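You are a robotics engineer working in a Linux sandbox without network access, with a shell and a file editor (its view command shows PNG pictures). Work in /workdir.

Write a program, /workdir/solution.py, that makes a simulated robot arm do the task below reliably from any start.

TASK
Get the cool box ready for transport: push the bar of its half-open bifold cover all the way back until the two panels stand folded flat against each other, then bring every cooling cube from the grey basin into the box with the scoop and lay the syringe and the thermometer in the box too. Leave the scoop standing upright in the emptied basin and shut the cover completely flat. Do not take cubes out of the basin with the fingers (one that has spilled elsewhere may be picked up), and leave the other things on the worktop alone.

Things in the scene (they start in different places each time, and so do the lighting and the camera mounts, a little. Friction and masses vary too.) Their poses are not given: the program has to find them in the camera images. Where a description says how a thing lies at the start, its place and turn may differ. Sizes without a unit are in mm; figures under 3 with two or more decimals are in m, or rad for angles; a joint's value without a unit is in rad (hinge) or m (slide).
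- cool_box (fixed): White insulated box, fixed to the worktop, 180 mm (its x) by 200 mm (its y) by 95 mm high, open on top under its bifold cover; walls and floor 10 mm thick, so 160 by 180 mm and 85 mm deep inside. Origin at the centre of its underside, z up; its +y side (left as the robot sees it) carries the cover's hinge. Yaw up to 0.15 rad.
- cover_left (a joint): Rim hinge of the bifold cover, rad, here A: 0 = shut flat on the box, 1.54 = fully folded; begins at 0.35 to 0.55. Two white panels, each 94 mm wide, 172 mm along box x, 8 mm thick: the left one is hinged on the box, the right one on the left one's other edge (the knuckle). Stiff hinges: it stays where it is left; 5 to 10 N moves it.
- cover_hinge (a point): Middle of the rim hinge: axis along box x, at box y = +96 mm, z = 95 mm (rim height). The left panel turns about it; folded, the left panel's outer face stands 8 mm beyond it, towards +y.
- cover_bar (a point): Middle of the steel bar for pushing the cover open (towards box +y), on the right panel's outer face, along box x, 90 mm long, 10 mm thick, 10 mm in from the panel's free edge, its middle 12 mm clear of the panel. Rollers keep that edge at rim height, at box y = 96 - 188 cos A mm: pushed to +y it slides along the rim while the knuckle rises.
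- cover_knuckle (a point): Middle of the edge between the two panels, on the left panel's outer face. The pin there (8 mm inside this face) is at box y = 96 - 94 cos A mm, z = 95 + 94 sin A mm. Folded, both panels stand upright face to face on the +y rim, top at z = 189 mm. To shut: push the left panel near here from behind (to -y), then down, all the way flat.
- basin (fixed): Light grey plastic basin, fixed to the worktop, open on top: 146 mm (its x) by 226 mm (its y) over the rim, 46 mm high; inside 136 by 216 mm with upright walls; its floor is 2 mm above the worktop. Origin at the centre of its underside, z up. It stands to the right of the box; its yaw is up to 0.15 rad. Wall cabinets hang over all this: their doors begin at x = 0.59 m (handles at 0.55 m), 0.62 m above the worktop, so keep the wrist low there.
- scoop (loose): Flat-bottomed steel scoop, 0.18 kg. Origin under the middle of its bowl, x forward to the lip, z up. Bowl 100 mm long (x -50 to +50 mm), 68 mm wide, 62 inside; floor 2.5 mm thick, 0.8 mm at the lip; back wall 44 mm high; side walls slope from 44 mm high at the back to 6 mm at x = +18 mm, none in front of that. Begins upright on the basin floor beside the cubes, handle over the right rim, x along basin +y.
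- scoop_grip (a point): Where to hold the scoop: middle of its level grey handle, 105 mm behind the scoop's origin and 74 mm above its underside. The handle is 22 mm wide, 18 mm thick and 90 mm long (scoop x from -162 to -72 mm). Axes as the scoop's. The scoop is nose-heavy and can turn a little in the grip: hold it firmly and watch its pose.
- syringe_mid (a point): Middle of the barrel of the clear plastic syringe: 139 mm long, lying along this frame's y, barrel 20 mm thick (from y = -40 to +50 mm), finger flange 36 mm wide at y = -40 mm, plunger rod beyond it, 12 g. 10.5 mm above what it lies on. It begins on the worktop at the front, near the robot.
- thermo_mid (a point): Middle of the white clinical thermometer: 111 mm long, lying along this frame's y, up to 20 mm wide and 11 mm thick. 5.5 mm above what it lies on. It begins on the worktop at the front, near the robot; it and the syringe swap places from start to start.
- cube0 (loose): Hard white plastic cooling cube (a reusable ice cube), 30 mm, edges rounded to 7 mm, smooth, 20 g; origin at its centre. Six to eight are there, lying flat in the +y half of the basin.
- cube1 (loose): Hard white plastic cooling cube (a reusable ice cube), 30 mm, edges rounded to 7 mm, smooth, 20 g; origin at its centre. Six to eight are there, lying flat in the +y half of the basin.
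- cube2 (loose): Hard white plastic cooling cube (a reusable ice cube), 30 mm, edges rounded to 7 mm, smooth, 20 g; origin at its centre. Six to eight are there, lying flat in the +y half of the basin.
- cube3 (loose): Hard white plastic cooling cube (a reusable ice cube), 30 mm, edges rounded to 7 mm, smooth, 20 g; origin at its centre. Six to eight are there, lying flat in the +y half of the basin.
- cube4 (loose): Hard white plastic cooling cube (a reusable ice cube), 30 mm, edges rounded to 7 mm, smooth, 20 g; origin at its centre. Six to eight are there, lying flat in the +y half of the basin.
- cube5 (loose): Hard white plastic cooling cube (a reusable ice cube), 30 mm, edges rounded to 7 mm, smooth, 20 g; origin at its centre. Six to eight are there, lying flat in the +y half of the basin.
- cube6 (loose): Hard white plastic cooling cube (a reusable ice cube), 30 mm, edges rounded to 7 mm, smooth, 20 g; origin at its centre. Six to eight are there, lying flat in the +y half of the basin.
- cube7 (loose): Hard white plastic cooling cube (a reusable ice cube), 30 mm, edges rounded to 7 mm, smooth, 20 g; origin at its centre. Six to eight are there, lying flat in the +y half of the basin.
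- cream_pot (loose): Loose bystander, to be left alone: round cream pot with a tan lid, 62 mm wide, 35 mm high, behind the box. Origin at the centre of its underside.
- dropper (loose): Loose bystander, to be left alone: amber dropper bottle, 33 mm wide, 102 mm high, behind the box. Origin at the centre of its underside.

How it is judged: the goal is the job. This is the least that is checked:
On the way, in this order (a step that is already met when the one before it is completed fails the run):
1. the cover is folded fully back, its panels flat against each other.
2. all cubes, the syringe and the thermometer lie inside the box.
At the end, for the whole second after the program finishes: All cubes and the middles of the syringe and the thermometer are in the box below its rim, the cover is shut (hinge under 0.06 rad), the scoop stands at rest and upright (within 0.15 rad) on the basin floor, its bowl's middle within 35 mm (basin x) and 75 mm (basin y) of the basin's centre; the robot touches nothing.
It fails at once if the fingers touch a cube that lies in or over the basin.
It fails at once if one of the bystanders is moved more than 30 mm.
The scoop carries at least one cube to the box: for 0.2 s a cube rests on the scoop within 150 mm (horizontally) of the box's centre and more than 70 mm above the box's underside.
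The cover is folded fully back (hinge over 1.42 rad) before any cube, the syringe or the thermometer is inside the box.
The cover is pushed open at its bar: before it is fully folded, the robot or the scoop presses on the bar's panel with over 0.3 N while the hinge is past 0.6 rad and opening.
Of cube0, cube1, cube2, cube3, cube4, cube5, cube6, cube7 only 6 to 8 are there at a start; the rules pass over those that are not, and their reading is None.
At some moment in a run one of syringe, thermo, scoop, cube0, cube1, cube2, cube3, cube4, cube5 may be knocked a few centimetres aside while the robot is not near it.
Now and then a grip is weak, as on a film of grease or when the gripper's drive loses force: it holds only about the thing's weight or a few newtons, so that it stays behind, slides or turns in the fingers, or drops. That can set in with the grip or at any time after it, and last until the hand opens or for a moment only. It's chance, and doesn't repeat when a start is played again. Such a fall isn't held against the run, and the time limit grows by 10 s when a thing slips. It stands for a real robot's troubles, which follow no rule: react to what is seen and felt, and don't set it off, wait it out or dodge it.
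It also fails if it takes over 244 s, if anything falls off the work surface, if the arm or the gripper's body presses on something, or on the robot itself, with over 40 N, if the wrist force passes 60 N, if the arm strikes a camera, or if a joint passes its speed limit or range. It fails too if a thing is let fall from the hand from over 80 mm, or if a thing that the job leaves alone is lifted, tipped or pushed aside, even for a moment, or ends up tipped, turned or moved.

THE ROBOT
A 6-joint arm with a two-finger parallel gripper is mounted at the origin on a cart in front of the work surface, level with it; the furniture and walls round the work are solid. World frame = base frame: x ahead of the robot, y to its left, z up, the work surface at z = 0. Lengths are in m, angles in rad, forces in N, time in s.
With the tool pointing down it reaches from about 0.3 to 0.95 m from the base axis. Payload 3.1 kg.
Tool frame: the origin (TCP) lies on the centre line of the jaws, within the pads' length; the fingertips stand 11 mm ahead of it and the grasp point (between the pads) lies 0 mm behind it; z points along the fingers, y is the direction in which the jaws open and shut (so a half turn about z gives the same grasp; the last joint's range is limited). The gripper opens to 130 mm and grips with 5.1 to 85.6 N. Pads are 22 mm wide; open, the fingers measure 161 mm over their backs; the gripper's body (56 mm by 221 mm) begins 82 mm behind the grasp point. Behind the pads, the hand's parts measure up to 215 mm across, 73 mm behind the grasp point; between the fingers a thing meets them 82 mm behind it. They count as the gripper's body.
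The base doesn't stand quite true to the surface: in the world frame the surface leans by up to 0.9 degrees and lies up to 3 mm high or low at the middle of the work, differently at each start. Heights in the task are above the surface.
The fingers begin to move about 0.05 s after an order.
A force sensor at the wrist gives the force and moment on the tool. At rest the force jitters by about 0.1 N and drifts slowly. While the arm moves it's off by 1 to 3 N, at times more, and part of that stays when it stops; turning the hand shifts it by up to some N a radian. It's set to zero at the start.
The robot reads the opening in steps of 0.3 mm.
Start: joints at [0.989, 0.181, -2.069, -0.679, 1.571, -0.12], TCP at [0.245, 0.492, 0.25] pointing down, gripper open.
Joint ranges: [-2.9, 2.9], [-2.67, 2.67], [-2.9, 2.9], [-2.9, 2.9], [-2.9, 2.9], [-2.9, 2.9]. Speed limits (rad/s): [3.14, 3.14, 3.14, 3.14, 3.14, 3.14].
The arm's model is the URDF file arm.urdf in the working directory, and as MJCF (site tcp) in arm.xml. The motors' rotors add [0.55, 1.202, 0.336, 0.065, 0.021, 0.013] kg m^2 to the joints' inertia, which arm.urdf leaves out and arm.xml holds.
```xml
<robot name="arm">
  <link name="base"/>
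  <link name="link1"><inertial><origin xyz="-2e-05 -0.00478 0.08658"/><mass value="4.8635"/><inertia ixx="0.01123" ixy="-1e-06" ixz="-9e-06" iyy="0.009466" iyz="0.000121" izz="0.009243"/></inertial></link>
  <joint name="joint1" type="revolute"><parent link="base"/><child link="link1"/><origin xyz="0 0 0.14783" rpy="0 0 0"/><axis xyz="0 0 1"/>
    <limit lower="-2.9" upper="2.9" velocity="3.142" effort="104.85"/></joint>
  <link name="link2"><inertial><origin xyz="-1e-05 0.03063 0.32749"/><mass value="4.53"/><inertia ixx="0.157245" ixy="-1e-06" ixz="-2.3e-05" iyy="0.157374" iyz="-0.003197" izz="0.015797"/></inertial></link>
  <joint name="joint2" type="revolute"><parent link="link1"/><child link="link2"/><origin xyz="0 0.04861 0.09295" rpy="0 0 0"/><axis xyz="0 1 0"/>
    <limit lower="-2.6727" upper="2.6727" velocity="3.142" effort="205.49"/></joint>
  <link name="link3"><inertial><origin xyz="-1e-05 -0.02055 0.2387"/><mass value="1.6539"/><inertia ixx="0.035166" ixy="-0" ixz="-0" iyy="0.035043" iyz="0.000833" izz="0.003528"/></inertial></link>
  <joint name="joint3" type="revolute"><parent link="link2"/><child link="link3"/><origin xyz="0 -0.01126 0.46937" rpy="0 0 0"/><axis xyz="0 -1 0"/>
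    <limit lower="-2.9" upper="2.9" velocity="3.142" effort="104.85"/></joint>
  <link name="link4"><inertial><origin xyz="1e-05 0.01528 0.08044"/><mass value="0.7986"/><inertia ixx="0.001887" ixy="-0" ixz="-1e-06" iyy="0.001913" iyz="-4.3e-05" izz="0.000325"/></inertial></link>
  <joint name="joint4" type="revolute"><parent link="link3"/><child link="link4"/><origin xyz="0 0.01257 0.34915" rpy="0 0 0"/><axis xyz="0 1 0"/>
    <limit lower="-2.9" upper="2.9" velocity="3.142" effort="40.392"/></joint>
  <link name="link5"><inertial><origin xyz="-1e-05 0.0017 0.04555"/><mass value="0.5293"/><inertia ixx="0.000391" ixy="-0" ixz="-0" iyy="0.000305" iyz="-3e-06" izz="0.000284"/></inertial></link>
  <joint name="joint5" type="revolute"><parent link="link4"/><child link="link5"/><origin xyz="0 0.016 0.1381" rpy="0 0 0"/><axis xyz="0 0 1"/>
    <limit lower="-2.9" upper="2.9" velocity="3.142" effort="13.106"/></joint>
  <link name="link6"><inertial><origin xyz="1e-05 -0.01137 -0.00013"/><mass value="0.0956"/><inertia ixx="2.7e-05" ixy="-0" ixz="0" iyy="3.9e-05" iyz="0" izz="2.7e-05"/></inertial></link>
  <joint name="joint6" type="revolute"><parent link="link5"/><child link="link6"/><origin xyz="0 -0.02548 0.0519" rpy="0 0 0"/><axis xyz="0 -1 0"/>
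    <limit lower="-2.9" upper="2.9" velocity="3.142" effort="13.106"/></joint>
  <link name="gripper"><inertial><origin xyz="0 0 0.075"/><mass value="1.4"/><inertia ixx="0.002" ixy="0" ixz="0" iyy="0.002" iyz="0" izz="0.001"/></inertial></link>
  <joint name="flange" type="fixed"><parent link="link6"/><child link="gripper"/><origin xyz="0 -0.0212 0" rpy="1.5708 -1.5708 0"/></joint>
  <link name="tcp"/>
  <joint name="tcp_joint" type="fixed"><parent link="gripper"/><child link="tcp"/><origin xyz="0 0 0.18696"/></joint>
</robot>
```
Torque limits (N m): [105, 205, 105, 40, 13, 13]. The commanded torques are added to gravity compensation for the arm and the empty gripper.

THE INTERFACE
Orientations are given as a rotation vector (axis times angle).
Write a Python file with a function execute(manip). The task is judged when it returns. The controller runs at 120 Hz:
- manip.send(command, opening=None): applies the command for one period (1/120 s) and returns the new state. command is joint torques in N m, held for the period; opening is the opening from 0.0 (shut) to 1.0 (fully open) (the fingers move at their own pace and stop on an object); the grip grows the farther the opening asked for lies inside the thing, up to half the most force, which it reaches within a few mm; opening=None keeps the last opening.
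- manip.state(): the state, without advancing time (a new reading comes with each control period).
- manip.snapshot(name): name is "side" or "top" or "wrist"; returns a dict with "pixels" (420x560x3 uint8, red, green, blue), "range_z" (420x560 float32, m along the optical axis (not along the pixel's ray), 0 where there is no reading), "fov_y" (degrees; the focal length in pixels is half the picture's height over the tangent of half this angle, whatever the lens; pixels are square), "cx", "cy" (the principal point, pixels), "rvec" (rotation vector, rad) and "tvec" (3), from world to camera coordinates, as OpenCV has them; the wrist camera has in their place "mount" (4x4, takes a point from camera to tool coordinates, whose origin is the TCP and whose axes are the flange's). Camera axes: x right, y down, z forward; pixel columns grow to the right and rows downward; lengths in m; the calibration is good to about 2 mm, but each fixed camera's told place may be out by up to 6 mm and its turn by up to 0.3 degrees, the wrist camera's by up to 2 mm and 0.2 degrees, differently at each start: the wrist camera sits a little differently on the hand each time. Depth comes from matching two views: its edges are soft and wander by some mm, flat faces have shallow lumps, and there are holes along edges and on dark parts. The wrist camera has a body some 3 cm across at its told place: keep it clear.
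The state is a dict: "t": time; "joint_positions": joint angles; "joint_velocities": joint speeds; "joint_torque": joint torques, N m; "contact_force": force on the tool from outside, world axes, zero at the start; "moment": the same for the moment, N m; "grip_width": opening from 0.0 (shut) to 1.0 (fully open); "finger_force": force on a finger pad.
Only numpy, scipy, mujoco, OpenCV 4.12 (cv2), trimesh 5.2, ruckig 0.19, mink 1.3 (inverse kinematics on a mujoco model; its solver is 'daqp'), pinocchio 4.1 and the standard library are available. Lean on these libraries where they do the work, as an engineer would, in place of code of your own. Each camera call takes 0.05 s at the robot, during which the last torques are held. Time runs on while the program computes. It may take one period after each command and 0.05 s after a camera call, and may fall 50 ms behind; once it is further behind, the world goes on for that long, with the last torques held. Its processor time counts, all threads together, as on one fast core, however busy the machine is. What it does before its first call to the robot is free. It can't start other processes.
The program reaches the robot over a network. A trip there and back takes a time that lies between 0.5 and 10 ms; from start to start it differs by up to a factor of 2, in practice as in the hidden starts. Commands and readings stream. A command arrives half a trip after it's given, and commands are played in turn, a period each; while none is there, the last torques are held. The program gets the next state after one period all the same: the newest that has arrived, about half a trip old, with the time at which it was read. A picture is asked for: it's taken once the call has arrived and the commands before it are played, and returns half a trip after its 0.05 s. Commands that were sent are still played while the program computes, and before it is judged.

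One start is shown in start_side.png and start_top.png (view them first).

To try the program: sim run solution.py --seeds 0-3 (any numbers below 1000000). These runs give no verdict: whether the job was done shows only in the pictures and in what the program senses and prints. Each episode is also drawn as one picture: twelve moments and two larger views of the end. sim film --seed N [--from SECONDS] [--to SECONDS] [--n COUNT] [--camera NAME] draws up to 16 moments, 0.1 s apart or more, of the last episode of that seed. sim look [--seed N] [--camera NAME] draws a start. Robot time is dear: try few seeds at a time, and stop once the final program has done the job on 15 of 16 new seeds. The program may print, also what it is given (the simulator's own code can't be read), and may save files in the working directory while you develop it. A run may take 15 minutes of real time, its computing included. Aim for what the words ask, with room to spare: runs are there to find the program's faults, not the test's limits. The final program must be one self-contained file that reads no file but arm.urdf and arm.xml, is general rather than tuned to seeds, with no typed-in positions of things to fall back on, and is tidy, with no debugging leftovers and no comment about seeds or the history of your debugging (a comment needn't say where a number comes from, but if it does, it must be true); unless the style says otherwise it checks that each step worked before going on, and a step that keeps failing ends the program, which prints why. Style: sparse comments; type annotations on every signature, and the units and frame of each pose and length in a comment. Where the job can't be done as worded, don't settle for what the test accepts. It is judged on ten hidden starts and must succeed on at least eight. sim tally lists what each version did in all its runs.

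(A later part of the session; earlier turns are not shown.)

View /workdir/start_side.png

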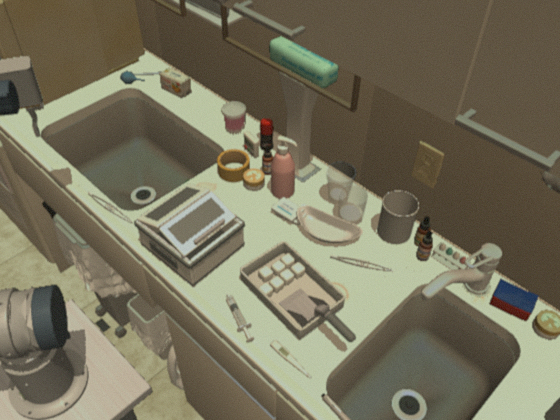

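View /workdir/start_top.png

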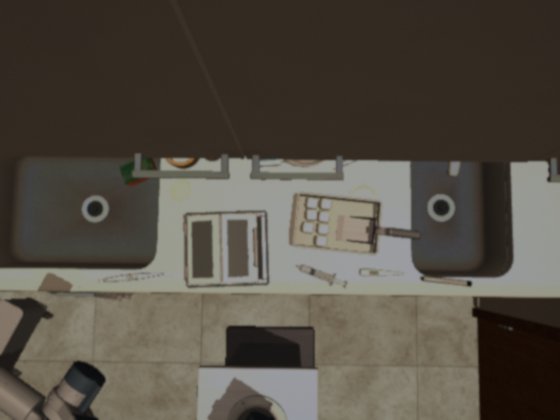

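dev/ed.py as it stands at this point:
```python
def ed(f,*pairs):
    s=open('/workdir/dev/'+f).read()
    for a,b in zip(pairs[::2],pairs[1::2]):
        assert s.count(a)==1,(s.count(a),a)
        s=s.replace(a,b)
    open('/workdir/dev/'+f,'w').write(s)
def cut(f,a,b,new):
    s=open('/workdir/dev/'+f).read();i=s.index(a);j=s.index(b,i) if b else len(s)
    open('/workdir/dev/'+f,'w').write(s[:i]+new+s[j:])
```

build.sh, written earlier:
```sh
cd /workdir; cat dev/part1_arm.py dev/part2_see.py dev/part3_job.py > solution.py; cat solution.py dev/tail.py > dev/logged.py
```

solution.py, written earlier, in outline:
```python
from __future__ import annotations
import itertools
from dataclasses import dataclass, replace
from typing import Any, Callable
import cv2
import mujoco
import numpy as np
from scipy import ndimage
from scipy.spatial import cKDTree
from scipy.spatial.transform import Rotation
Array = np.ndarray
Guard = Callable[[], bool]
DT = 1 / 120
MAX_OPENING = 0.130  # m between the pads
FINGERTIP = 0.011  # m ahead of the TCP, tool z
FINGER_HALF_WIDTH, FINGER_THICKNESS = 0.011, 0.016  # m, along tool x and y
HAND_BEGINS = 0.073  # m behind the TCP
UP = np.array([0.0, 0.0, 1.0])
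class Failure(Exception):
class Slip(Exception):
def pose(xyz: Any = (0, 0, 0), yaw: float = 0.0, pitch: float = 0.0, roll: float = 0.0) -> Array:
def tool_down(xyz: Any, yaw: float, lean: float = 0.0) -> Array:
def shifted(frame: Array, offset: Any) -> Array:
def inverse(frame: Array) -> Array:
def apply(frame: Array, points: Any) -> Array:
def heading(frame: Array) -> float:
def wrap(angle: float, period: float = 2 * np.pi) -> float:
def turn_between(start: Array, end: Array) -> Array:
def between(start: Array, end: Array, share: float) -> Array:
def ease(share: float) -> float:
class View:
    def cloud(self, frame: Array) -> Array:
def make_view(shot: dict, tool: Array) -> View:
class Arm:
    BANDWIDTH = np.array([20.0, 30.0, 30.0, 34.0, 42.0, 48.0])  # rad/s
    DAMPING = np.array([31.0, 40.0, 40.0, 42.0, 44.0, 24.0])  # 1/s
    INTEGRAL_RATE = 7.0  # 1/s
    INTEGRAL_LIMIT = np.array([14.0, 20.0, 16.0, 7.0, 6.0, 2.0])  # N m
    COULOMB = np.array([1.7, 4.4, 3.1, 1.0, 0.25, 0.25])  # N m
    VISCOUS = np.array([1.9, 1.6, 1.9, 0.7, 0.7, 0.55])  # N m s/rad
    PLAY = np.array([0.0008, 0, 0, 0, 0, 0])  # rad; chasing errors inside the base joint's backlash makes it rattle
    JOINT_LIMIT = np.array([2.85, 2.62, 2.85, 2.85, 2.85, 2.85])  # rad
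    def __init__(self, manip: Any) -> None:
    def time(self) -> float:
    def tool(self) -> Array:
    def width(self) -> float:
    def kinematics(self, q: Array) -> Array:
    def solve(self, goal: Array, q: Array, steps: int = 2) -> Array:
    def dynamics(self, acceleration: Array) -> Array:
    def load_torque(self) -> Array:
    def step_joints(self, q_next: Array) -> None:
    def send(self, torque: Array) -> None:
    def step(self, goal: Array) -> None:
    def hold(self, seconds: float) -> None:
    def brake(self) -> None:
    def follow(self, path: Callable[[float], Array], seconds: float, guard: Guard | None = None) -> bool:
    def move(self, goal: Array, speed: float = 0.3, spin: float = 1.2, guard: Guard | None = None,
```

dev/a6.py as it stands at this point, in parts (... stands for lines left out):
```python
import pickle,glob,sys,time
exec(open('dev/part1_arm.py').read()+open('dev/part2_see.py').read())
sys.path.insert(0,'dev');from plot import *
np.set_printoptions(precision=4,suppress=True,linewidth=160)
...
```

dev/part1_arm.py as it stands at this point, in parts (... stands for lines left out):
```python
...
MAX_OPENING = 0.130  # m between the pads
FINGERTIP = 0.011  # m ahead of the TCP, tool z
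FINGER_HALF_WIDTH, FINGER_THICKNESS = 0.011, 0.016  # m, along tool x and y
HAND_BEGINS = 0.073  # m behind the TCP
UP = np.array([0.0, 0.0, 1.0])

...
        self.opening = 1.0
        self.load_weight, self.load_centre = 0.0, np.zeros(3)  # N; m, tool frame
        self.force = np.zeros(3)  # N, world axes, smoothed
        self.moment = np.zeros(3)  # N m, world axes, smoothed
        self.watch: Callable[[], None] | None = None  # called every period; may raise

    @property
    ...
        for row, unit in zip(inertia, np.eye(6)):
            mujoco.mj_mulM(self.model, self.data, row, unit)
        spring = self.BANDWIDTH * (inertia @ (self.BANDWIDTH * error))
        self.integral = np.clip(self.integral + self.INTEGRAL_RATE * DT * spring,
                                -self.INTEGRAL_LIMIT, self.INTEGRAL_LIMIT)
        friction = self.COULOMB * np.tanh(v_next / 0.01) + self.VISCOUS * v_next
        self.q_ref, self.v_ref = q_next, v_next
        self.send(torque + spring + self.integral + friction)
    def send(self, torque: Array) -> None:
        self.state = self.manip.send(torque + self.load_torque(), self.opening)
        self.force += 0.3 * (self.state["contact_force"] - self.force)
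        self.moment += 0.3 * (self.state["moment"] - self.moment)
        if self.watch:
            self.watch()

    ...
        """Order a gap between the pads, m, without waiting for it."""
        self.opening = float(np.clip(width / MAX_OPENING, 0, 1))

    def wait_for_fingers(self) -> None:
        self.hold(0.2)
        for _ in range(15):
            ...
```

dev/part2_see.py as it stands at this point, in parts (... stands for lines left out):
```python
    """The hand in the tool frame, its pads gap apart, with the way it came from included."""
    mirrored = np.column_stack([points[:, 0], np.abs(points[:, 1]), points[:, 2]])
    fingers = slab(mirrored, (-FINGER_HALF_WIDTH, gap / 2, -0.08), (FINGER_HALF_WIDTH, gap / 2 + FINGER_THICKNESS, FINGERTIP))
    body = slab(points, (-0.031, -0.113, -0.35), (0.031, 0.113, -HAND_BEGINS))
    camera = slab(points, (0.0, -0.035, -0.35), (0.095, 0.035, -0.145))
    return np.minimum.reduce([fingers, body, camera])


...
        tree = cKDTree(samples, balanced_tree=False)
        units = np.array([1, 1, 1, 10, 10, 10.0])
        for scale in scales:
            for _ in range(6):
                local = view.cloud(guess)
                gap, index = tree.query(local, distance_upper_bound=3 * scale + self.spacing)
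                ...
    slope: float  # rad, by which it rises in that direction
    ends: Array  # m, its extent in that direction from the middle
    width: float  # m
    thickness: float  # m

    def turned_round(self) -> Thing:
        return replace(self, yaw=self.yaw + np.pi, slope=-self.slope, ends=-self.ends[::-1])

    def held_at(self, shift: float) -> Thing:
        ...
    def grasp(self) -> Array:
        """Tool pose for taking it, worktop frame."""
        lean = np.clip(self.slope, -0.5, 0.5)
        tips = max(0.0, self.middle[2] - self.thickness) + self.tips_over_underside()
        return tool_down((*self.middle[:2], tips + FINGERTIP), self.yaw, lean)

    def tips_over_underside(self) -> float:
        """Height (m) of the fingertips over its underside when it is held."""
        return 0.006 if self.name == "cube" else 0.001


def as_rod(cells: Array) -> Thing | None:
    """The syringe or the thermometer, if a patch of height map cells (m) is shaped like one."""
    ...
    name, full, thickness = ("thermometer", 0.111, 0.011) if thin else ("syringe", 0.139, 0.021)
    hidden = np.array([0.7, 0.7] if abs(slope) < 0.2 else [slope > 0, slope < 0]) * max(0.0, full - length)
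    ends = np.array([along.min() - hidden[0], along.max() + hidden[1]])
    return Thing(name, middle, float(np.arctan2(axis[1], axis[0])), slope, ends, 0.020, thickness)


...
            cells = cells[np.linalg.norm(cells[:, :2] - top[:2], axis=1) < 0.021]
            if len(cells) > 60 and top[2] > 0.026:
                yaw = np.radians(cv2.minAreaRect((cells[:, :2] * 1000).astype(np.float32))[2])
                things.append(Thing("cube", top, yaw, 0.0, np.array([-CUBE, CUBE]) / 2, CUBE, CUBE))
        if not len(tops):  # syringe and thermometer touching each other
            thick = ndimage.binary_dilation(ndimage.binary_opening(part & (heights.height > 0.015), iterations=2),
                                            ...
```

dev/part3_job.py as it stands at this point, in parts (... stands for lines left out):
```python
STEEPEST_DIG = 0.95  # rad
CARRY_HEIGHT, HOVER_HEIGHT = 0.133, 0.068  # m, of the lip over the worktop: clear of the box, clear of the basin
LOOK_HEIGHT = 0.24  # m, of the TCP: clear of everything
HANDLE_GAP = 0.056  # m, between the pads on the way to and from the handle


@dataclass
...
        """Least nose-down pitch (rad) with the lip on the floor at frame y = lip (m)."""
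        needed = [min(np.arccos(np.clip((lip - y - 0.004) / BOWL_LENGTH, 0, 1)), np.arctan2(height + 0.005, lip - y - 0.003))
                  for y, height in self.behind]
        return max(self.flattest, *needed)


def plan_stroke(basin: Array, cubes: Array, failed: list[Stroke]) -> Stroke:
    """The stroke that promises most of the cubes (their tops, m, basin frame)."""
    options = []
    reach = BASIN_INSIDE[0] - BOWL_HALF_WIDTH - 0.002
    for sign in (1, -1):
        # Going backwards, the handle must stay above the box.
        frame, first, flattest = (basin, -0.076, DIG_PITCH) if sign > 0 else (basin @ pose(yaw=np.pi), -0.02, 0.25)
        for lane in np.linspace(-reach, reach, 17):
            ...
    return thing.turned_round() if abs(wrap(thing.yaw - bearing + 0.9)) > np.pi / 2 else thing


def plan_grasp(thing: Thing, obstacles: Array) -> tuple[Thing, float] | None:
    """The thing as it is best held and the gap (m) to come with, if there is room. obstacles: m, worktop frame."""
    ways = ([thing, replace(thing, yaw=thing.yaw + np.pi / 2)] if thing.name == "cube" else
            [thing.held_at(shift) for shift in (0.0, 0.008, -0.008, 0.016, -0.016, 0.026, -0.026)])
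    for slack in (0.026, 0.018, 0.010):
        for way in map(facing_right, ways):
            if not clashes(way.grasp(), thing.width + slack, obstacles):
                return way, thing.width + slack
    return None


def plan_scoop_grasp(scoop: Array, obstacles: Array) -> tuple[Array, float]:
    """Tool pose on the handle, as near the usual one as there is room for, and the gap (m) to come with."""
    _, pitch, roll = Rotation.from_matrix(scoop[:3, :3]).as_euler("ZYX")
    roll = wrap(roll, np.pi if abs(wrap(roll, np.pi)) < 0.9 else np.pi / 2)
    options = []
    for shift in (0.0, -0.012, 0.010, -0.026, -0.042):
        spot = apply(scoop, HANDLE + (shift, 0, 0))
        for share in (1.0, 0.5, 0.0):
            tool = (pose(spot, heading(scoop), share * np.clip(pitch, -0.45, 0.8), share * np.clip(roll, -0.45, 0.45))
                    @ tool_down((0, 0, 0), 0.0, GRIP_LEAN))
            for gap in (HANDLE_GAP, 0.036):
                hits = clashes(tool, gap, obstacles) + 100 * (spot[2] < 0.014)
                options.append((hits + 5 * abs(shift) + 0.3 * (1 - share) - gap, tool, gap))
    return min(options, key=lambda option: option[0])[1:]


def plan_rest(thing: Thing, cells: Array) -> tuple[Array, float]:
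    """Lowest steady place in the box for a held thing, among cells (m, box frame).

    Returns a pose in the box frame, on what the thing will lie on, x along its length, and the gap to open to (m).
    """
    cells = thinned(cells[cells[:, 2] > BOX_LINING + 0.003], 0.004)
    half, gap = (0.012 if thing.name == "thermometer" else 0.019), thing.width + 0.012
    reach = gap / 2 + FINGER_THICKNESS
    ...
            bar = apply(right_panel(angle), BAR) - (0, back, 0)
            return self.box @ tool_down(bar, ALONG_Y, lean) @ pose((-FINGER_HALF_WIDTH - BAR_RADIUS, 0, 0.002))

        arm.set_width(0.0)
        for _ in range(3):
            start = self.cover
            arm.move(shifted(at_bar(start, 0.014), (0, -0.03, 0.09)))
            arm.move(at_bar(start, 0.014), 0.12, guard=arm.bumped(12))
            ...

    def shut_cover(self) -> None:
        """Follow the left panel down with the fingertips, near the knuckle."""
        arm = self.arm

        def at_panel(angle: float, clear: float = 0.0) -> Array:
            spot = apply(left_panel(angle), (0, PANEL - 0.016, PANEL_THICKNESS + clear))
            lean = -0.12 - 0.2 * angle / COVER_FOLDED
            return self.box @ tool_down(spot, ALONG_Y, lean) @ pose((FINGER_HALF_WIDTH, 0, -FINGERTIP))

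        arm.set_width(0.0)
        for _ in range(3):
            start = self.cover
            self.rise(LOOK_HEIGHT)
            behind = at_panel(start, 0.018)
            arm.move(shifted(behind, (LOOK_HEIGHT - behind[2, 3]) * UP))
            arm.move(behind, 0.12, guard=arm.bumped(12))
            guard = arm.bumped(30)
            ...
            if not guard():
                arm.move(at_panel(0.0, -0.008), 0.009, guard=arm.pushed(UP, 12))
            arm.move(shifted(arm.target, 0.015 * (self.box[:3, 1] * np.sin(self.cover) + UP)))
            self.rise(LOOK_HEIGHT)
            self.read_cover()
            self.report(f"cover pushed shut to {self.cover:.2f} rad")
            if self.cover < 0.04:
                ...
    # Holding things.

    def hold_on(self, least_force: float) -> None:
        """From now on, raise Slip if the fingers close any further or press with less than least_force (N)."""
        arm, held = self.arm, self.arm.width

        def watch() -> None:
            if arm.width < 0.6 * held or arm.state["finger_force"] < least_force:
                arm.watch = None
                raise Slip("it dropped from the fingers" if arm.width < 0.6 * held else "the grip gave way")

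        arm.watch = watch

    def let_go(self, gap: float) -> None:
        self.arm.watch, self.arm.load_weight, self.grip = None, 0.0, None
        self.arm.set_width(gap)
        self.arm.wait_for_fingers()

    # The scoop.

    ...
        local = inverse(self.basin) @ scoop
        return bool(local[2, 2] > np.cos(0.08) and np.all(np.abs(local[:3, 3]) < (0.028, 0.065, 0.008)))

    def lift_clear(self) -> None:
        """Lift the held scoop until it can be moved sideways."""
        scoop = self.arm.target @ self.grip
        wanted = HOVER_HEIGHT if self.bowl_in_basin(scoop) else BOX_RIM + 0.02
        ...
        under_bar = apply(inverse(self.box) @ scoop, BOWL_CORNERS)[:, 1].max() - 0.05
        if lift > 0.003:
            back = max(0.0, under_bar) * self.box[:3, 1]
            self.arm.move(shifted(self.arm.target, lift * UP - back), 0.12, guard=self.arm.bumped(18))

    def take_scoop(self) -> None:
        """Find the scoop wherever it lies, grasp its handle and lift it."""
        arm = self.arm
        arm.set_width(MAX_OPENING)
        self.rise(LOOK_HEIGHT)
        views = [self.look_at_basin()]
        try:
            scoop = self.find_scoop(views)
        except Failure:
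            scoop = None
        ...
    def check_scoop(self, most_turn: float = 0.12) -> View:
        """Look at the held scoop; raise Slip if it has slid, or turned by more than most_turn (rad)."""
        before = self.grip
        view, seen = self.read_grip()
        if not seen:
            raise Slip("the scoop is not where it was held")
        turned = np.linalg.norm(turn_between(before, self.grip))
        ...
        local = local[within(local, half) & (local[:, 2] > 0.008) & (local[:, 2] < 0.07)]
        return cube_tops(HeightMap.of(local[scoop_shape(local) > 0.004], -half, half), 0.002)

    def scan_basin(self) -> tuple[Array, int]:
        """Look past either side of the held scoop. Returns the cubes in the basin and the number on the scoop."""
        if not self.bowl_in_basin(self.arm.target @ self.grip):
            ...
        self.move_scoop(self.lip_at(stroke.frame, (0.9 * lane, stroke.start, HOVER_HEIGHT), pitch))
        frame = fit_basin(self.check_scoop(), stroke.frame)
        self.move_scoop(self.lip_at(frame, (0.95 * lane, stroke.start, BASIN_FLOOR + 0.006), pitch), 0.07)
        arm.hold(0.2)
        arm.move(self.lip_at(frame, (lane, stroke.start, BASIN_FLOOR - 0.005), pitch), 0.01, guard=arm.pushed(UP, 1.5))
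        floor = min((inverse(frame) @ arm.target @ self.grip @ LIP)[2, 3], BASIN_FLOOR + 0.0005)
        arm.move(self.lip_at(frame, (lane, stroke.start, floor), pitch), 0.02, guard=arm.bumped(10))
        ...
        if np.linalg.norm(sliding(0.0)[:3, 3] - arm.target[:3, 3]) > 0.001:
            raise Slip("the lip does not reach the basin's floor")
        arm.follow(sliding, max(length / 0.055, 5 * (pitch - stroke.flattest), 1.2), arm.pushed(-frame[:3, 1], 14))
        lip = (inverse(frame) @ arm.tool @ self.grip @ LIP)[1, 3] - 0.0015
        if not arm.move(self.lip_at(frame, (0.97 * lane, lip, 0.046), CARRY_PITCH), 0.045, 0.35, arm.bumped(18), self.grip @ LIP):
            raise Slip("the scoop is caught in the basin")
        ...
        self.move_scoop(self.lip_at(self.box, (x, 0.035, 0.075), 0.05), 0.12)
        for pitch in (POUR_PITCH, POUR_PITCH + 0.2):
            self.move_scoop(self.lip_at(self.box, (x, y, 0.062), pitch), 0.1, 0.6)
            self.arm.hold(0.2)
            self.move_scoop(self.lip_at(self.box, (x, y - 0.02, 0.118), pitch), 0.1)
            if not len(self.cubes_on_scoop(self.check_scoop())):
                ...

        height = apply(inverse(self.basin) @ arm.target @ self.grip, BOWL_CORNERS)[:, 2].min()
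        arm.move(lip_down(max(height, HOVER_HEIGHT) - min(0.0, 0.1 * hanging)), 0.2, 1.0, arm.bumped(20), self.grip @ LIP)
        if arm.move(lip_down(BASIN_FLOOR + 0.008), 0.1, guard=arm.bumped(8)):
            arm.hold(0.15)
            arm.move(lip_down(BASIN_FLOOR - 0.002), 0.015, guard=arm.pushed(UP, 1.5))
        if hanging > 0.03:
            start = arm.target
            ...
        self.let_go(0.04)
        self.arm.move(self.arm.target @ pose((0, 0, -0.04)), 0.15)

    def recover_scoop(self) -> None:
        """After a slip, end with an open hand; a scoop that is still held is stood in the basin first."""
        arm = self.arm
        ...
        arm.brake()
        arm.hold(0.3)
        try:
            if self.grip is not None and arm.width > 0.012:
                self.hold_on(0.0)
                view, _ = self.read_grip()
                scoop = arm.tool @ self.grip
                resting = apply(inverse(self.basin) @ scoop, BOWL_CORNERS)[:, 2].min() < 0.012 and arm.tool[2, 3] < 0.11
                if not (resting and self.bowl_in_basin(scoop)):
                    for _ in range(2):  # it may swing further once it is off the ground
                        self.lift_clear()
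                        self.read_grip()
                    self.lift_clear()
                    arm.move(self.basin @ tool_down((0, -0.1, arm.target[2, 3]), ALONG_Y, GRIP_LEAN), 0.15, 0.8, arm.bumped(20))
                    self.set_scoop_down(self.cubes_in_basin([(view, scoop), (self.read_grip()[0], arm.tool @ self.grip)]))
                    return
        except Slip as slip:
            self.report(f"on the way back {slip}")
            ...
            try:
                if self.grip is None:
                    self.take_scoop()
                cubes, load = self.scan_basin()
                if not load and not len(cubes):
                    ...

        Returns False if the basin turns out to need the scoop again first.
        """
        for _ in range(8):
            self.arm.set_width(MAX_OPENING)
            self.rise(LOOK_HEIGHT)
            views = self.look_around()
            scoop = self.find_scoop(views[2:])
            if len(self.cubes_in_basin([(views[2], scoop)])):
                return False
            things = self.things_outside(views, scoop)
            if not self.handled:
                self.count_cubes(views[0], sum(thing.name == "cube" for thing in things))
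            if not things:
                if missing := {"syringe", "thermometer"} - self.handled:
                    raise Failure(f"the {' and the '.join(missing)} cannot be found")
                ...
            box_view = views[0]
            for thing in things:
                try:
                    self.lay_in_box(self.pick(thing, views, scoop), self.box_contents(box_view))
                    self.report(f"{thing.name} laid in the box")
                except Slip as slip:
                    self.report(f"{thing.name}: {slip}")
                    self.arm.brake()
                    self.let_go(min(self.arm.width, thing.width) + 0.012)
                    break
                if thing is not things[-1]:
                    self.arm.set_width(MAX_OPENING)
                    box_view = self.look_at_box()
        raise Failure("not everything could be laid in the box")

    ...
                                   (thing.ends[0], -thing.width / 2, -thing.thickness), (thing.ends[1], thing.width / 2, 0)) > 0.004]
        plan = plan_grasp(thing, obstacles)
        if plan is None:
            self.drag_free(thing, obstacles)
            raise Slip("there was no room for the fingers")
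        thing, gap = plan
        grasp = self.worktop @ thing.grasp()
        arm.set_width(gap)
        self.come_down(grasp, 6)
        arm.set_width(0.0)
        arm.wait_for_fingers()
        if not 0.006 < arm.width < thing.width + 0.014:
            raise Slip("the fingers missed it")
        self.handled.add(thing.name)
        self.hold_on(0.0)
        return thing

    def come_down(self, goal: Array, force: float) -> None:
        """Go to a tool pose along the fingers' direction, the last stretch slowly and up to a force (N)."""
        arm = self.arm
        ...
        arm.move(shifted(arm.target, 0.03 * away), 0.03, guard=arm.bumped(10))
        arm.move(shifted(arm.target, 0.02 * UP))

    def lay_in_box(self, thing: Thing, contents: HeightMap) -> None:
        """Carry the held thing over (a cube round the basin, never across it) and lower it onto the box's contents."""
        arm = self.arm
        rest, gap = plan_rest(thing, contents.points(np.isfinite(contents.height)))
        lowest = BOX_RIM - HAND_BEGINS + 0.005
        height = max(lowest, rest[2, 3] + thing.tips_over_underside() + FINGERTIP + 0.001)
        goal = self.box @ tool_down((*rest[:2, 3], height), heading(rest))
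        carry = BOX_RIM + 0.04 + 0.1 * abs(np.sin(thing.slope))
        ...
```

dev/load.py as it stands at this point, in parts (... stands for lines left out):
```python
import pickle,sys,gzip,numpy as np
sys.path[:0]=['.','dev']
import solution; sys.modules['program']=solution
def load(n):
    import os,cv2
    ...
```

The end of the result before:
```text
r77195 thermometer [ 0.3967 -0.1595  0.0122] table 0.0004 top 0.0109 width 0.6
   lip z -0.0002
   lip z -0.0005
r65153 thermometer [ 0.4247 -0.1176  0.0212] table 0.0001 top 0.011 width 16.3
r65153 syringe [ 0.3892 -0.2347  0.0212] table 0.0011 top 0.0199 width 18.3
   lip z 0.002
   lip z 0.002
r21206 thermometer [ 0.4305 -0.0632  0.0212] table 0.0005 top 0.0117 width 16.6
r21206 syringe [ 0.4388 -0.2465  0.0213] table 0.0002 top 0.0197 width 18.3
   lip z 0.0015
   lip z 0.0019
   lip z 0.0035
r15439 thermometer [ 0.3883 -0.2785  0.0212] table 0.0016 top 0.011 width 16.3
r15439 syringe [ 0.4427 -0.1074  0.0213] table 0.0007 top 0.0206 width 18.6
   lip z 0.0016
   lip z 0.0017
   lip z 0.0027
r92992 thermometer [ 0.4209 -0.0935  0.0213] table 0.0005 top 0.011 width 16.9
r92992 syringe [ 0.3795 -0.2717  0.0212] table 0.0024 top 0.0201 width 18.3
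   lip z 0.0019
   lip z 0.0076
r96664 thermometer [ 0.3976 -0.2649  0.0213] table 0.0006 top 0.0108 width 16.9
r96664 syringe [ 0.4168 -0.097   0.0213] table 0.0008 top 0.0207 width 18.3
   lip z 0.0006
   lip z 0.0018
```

```bash
cd /workdir/dev; python - <<'E'
from ed import *
f='part1_arm.py'
ed(f,'''        self.moment = np.zeros(3)  # N m, world axes, smoothed
''','''        self.mean_force = np.zeros(3)  # N, world axes, smoothed much more
''','''        self.moment += 0.3 * (self.state["moment"] - self.moment)
''','''        self.mean_force += 0.08 * (self.state["contact_force"] - self.mean_force)
''','''        self.integral = np.clip(self.integral + self.INTEGRAL_RATE * DT * spring,
                                -self.INTEGRAL_LIMIT, self.INTEGRAL_LIMIT)
''','''        if np.linalg.norm(self.force) < 18:  # never wind up against an obstacle
            self.integral = np.clip(self.integral + self.INTEGRAL_RATE * DT * spring,
                                    -self.INTEGRAL_LIMIT, self.INTEGRAL_LIMIT)
''','''HAND_BEGINS = 0.073  # m behind the TCP''','''CARRIAGE_BEGINS, BODY_BEGINS = 0.073, 0.082  # m behind the TCP''')
cut(f,'    def wait_for_fingers','    def rest','''    def work_fingers(self, width: float) -> None:
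        """Bring the pads gently to a gap (m), or onto what is between them; the hand gives way if it is pushed."""
        ordered, widths = self.width, []
        while len(widths) < 240:
            ordered += np.clip(width - ordered, -0.09 * DT, 0.09 * DT)
            self.set_width(ordered)
            push = np.linalg.norm(self.force)
            self.step(shifted(self.target, self.force * min(0.02, 0.002 * max(0.0, push - 8)) / max(push, 1.0) * DT))
            widths.append(self.width)
            if ordered == width and len(widths) > 24 and np.ptp(widths[-12:]) < 0.0005:
                break
        self.brake()

    def pushed(self, direction: Array, limit: float) -> Guard:
        """Guard that fires once the force along direction (world) has grown by limit (N)."""
        rest = self.mean_force.copy()
        return lambda: (self.force - rest) @ direction > limit

    def bumped(self, limit: float) -> Guard:
        """Guard that fires once the force has changed by limit (N) in any direction."""
        rest = self.mean_force.copy()
        return lambda: np.linalg.norm(self.force - rest) > limit

    def touch_down(self, goal: Array, force: float) -> bool:
        """Creep towards a tool pose until a light upward force (N) is felt. Returns whether it was."""
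        self.hold(0.25)
        rest = self.mean_force[2]
        return not self.move(goal, 0.009, guard=lambda: self.force[2] - rest > force and self.mean_force[2] - rest > force / 2)

''')
f='part2_see.py'
ed(f,'''    body = slab(points, (-0.031, -0.113, -0.35), (0.031, 0.113, -HAND_BEGINS))
''','''    carriages = slab(points, (-0.022, -gap / 2 - 0.044, -0.09), (0.022, gap / 2 + 0.044, -CARRIAGE_BEGINS))
    body = slab(points, (-0.031, -0.113, -0.35), (0.031, 0.113, -BODY_BEGINS))
''','[fingers, body, camera]','[fingers, carriages, body, camera]',
'''    thickness: float  # m

''','''    thickness: float  # m
    tips: float  # m, height of the fingertips over its underside when it is held

''','+ self.tips_over_underside()','+ self.tips','''
    def tips_over_underside(self) -> float:
        """Height (m) of the fingertips over its underside when it is held."""
        return 0.006 if self.name == "cube" else 0.001
''','','ends, 0.020, thickness)','ends, 0.020, thickness, 0.001 if thin else 0.003)','/ 2, CUBE, CUBE))','/ 2, CUBE, CUBE, 0.008))')
f='part3_job.py'
ed(f,'''        return max(self.flattest, *needed)
''','''        return max(self.flattest, *needed)

    def course(self) -> tuple[Array, Array, Array]:
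        """Way gone (m, turning counted in), the lip's frame y (m) and a gently easing pitch (rad), up to the wall."""
        lips = np.linspace(self.start, BASIN_INSIDE[1] - 0.001, 200)
        needed = np.array([self.pitch(lip) for lip in lips])
        pitches = np.maximum.accumulate(needed + 9 * lips) - 9 * lips
        return lips - lips[0] + 0.13 * (pitches[0] - pitches), lips, pitches
''')
cut(f,'        arm.hold(0.2)\n        arm.move(self.lip_at(frame, (lane','        lip = (inverse(frame) @ arm.tool','''        arm.touch_down(self.lip_at(frame, (lane, stroke.start, BASIN_FLOOR - 0.005), pitch), 1.5)
        floor = (inverse(frame) @ arm.target @ self.grip @ LIP)[2, 3]
        if floor > BASIN_FLOOR + 0.0045:
            self.move_scoop(self.lip_at(frame, (0.9 * lane, stroke.start, HOVER_HEIGHT), pitch), 0.1)
            return 0
        floor = min(floor, BASIN_FLOOR + 0.0005)
        self.move_scoop(self.lip_at(frame, (lane, stroke.start, floor), pitch), 0.02)
        way, lips, pitches = stroke.course()

        def sliding(share: float) -> Array:
            lip, tilt = (np.interp(share * way[-1], way, values) for values in (lips, pitches))
            return self.lip_at(frame, (lane, lip, floor), tilt)

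        arm.follow(sliding, max(way[-1] / 0.055, 1.2), arm.pushed(-frame[:3, 1], 14))
''')
cut(f,'def plan_grasp','def plan_scoop_grasp','''def plan_grasp(thing: Thing, obstacles: Array) -> tuple[Thing, float] | None:
    """The thing as it is best held and the gap (m) to come with, if there is room. obstacles: m, worktop frame."""
    if thing.name == "cube":
        ways = [replace(thing, yaw=thing.yaw + turn + skew, tips=tips, slope=lean) for lean in (0.0, 0.3, -0.3)
                for skew in (0.0, 0.25, -0.25) for tips in (0.008, 0.014) for turn in (0.0, np.pi / 2)]
    else:
        ways = [thing.held_at(shift) for shift in (0.0, 0.008, -0.008, 0.016, -0.016, 0.026, -0.026)]
    for way in map(facing_right, ways):
        for slack in (0.026, 0.018, 0.012):
            if not clashes(way.grasp(), thing.width + slack, obstacles):
                return way, thing.width + slack
    return None


def plan_drag(thing: Thing, obstacles: Array, ground: HeightMap) -> tuple[Array, Array] | None:
    """Tool pose with the shut fingertips on a hemmed-in thing, and a pull (m) that frees it; worktop frame."""
    sides = [pose(yaw=turn)[:3, 0] for turn in np.arange(12) * np.pi / 6]
    outline = (thing.ends[0], -thing.width / 2, 0.004 - thing.thickness), (thing.ends[1], thing.width / 2, 0.02)
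    for reach, side in itertools.product((0.025, 0.045, 0.07), sides):
        moved = replace(thing, middle=thing.middle + reach * side)
        on_worktop = np.nan_to_num(ground.at(moved.middle + 0.035 * np.array(sides)), nan=-1) > -0.006
        grazes = max(np.count_nonzero(slab(apply(inverse(pose(thing.middle + share * reach * side, thing.yaw)), obstacles),
                                           *outline) < 0) for share in (0.5, 1.0))
        if grazes > 3 or np.count_nonzero(on_worktop) < 10 or clashes(moved.grasp(), thing.width + 0.024, obstacles):
            continue
        for yaw in thing.yaw + np.array([0.0, np.pi / 2]):
            press = tool_down(thing.middle + 0.004 * side + FINGERTIP * UP, facing_right(replace(thing, yaw=yaw)).yaw)
            if not any(clashes(shifted(press, share * reach * side), 0.0, obstacles) for share in (0.0, 0.5, 1.0)):
                return press, reach * side
    return None


''')
ed(f,'''        arm, held = self.arm, self.arm.width

        def watch() -> None:
            if arm.width < 0.6 * held or arm.state["finger_force"] < least_force:
                arm.watch = None
                raise Slip("it dropped from the fingers" if arm.width < 0.6 * held else "the grip gave way")
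''','''        arm = self.arm

        def watch() -> None:
            if arm.width < EMPTY_GAP or arm.state["finger_force"] < least_force:
                arm.watch = None
                raise Slip("it dropped from the fingers" if arm.width < EMPTY_GAP else "the grip gave way")
''','if the fingers close any further or press','if the fingers shut or press',
'''HANDLE_GAP = 0.056  # m, between the pads on the way to and from the handle
''','''EMPTY_GAP = 0.003  # m; with less between the pads, nothing is held
''','(HANDLE_GAP, 0.036)','(0.052, 0.036)',
'''        self.arm.set_width(gap)
        self.arm.wait_for_fingers()
''','''        self.arm.set_width(self.arm.width)
        self.arm.work_fingers(gap)
''','''        arm.set_width(MAX_OPENING)
        self.rise(LOOK_HEIGHT)
        views = [''','''        self.rise(LOOK_HEIGHT)
        arm.set_width(MAX_OPENING)
        views = [''','''        arm.set_width(0.0)
        arm.wait_for_fingers()
        if not 0.014''','''        arm.work_fingers(0.0)
        if not 0.014''','arm.width > 0.012','arm.width > EMPTY_GAP',
'''            arm.hold(0.15)
            arm.move(lip_down(BASIN_FLOOR - 0.002), 0.015, guard=arm.pushed(UP, 1.5))''','''            arm.touch_down(lip_down(BASIN_FLOOR - 0.003), 1.5)''','lip_down(BASIN_FLOOR + 0.008)','lip_down(BASIN_FLOOR + 0.006)',
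'''                    for _ in range(2):  # it may swing further once it is off the ground
                        self.lift_clear()
                        self.read_grip()
                    self.lift_clear()
                    arm.move(self.basin @ tool_down((0, -0.1, arm.target[2, 3]), ALONG_Y, GRIP_LEAN), 0.15, 0.8, arm.bumped(20))
                    self.set_scoop_down(self.cubes_in_basin([(view, scoop), (self.read_grip()[0], arm.tool @ self.grip)]))
''','''                    self.return_scoop()
''','''                view, _ = self.read_grip()
                scoop = arm''','''                self.read_grip()
                scoop = arm''','''    def recover_scoop(''','''    def return_scoop(self) -> None:
        """Bring a scoop that sits badly in the hand over the basin, look for a free place and stand it there."""
        arm, sights = self.arm, []
        for _ in range(3):
            if not self.lift_clear():
                break
            self.read_grip()  # it may have swung further, once off the ground
        for x in (-0.055, 0.055):
            tool = self.basin @ tool_down((x, -0.07, 0), ALONG_Y, GRIP_LEAN)
            bottom = [apply(held @ self.grip, BOWL_CORNERS)[:, 2].min() for held in (arm.target, tool)]
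            arm.move(shifted(tool, (bottom[0] - bottom[1]) * UP), 0.15, 0.8, arm.bumped(20), self.grip)
            sights.append((self.read_grip()[0], arm.tool @ self.grip))
        self.set_scoop_down(self.cubes_in_basin(sights))

    def recover_scoop(''','''    def lift_clear(self) -> None:
        """Lift the held scoop until it can be moved sideways."""''','''    def lift_clear(self) -> bool:
        """Lift the held scoop until it can be moved sideways. Returns whether it needed lifting."""''',
'''guard=self.arm.bumped(18))

''','''guard=self.arm.bumped(18))
        return lift > 0.003

''',
'''            self.arm.set_width(MAX_OPENING)
            self.rise(LOOK_HEIGHT)
''','''            self.rise(LOOK_HEIGHT)
            self.arm.set_width(MAX_OPENING)
''','for _ in range(8):','for _ in range(6):','''                    self.let_go(min(self.arm.width, thing.width) + 0.012)
                    break
                if thing is not things[-1]:
''','''                    self.let_go(self.arm.width + 0.01)
                if thing is not things[-1]:
                    self.rise(LOOK_HEIGHT)
''','''            if not self.handled:
                self.count_cubes(views[0], sum(thing.name == "cube" for thing in things))
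''','''            if not self.handled and not attempt:
                self.count_cubes(views[0], sum(thing.name == "cube" for thing in things))
''','for _ in range(6):','for attempt in range(6):',
'''            self.drag_free(thing, obstacles)
            raise Slip("there was no room for the fingers")''','''            ground = HeightMap.of(np.vstack([view.cloud(self.worktop) for view in (close, *views)]), WORK_LOW, WORK_HIGH)
            if drag := plan_drag(thing, obstacles, ground):
                self.drag(*drag)
            raise Slip("there was no room for the fingers" + (", so it was drawn aside" if drag else ""))''',
'''        self.come_down(grasp, 6)
        arm.set_width(0.0)
        arm.wait_for_fingers()
''','''        if thing.name == "thermometer":  # too flat to be gripped by sight alone: feel for what it lies on
            self.come_down(shifted(grasp, 0.003 * UP))
            if arm.touch_down(shifted(grasp, -0.007 * UP), 3.0):
                arm.move(shifted(arm.tool, 0.0008 * UP))
        else:
            self.come_down(grasp)
        arm.work_fingers(0.0)
''','HAND_BEGINS + 0.005','CARRIAGE_BEGINS + 0.007','thing.tips_over_underside()','thing.tips')
cut(f,'    def come_down','    def lay_in_box','''    def come_down(self, goal: Array) -> None:
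        """Go to a tool pose along the fingers' direction, the last stretch slowly."""
        arm = self.arm
        arm.move(goal @ pose((0, 0, -max(0.05, arm.target[2, 3] - goal[2, 3] - 0.02))))
        if not arm.move(goal @ pose((0, 0, -0.03)), 0.18, guard=arm.bumped(12)):
            raise Slip("the way down to it is blocked")
        arm.hold(0.1)
        if not arm.move(goal, 0.035, guard=arm.pushed(UP, 7)):
            arm.move(shifted(arm.tool, 0.001 * UP))
            if arm.target[2, 3] - goal[2, 3] > 0.005:
                raise Slip("a finger came down on something")

    def drag(self, press: Array, pull: Array) -> None:
        """Press the shut fingertips on a thing and draw it along (tool pose and m, worktop frame)."""
        arm, press = self.arm, self.worktop @ press
        arm.set_width(0.0)
        self.come_down(shifted(press, 0.005 * UP))
        if arm.touch_down(shifted(press, -0.006 * UP), 2.5):
            arm.move(shifted(arm.target, self.worktop[:3, :3] @ pull), 0.035, guard=arm.bumped(12))
        arm.move(shifted(arm.target, 0.02 * UP))

''')
E
cd ..; cat > dev/faults.json <<'E'
[[["pour",1,1.0,0.3,0.16],["lay_in_box",1,1.3,3,0.3]],
 [["pour",1,1.25,2,0.35]],
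 [["scan_basin",2,0.9,2,0.35],["lay_in_box",2,1.3,3,0.3]],
 [["dig",1,5.6,0.3,0.14],["lay_in_box",2,0.9,3,0.3]]]
E
rm -f dev/claim*; sh dev/build.sh; python -c "import solution" && time sim run dev/logged.py --seeds 6,8,9,10
```

```text
seed 6: ran (153.68 s, 3.88 s of it while the program computed)
  peaks (forces smoothed over 0.04 s; joint_speed as a share of its limit): {'wrist_N': 17.25, 'joint_speed': 0.74}
  printed:
       4.9 s  8 cubes in the basin, cover at 0.55 rad
      13.5 s  cover pushed back to 1.54 rad
      28.0 s  scooped 4 of 8 cubes
       INJECT {'t': 28.9833, 'kind': 0.3, 'dur': 0.16, 'w': 0.021650713299585827}
      29.1 s  taking the scoop anew: the grip gave way
      42.5 s  taking the scoop anew: the grip gave way
      63.9 s  scooped 4 of 6 cubes
      80.8 s  scooped 2 of 2 cubes
      96.8 s  basin empty; of 8 cubes 6 are seen in the box and 1 beside it
       INJECT {'t': 103.9583, 'kind': 3, 'dur': 0.3, 'w': 0.02980487804878049}
     104.5 s  cube: it dropped from the fingers
     120.3 s  thermometer laid in the box
     134.0 s  syringe laid in the box
     149.8 s  cover pushed shut to 0.01 rad
    log r79030
     151.8 s  done
seed 8: ran (106.69 s, 3.08 s of it while the program computed)
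  peaks (forces smoothed over 0.04 s; joint_speed as a share of its limit): {'wrist_N': 16.97, 'joint_speed': 0.65}
  printed:
       5.0 s  6 cubes in the basin, cover at 0.52 rad
      13.4 s  cover pushed back to 1.53 rad
      27.2 s  scooped 3 of 6 cubes
       INJECT {'t': 32.8833, 'kind': 2, 'dur': 0.35, 'w': 0.021650713299585827}
      33.0 s  taking the scoop anew: the grip gave way
      33.4 s  on the way back it dropped from the fingers
      48.0 s  scooped 3 of 3 cubes
      63.3 s  basin empty; of 6 cubes 6 are seen in the box and 0 beside it
      75.7 s  thermometer laid in the box
       INJECT {'t': 86.38329999999999, 'kind': 3, 'dur': 0.3, 'w': 0.01827657616198804}
      86.9 s  syringe: it dropped from the fingers
     103.0 s  cover pushed shut to 0.01 rad
    log r49747
     104.9 s  done
seed 9: ran (148.02 s, 3.6 s of it while the program computed)
  peaks (forces smoothed over 0.04 s; joint_speed as a share of its limit): {'wrist_N': 16.93, 'joint_speed': 0.66}
  printed:
       4.9 s  7 cubes in the basin, cover at 0.42 rad
      13.5 s  cover pushed back to 1.54 rad
      27.8 s  scooped 4 of 7 cubes
       INJECT {'t': 29.0083, 'kind': 2, 'dur': 0.35, 'w': 0.021650713299585827}
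      29.1 s  taking the scoop anew: the grip gave way
      29.6 s  on the way back it dropped from the fingers
      59.0 s  scooped 3 of 3 cubes
      75.0 s  basin empty; of 7 cubes 5 are seen in the box and 2 beside it
      85.0 s  cube laid in the box
      99.8 s  cube laid in the box
     114.0 s  thermometer laid in the box
     128.4 s  syringe laid in the box
     144.2 s  cover pushed shut to 0.01 rad
    log r15123
     146.2 s  done
seed 10: ran (170.72 s, 4.0 s of it while the program computed)
  peaks (forces smoothed over 0.04 s; joint_speed as a share of its limit): {'wrist_N': 17.23, 'joint_speed': 0.72}
  printed:
       4.9 s  7 cubes in the basin, cover at 0.46 rad
      13.6 s  cover pushed back to 1.54 rad
       INJECT {'t': 26.691699999999997, 'kind': 0.3, 'dur': 0.14, 'w': 0.021650713299585827}
      26.8 s  taking the scoop anew: the grip gave way
      38.6 s  taking the scoop anew: the grip gave way
      56.0 s  scooped 4 of 5 cubes
      70.0 s  scooped 1 of 1 cubes
      85.8 s  basin empty; of 7 cubes 5 are seen in the box and 2 beside it
      96.2 s  cube laid in the box
       INJECT {'t': 105.0, 'kind': 3, 'dur': 0.3, 'w': 0.03008605614358031}
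     105.5 s  cube: it dropped from the fingers
     119.7 s  thermometer laid in the box
     133.2 s  syringe laid in the box
     151.2 s  cube laid in the box
     166.8 s  cover pushed shut to 0.01 rad
    log r77040
     168.9 s  done
seed 6 drawn, picture: /workdir/pics/film_17_6.png
seed 8 drawn, picture: /workdir/pics/film_17_8.png
seed 9 drawn, picture: /workdir/pics/film_17_9.png
seed 10 drawn, picture: /workdir/pics/film_17_10.png
4 run

real	6m21.402s
user	0m0.037s
sys	0m0.008s
```

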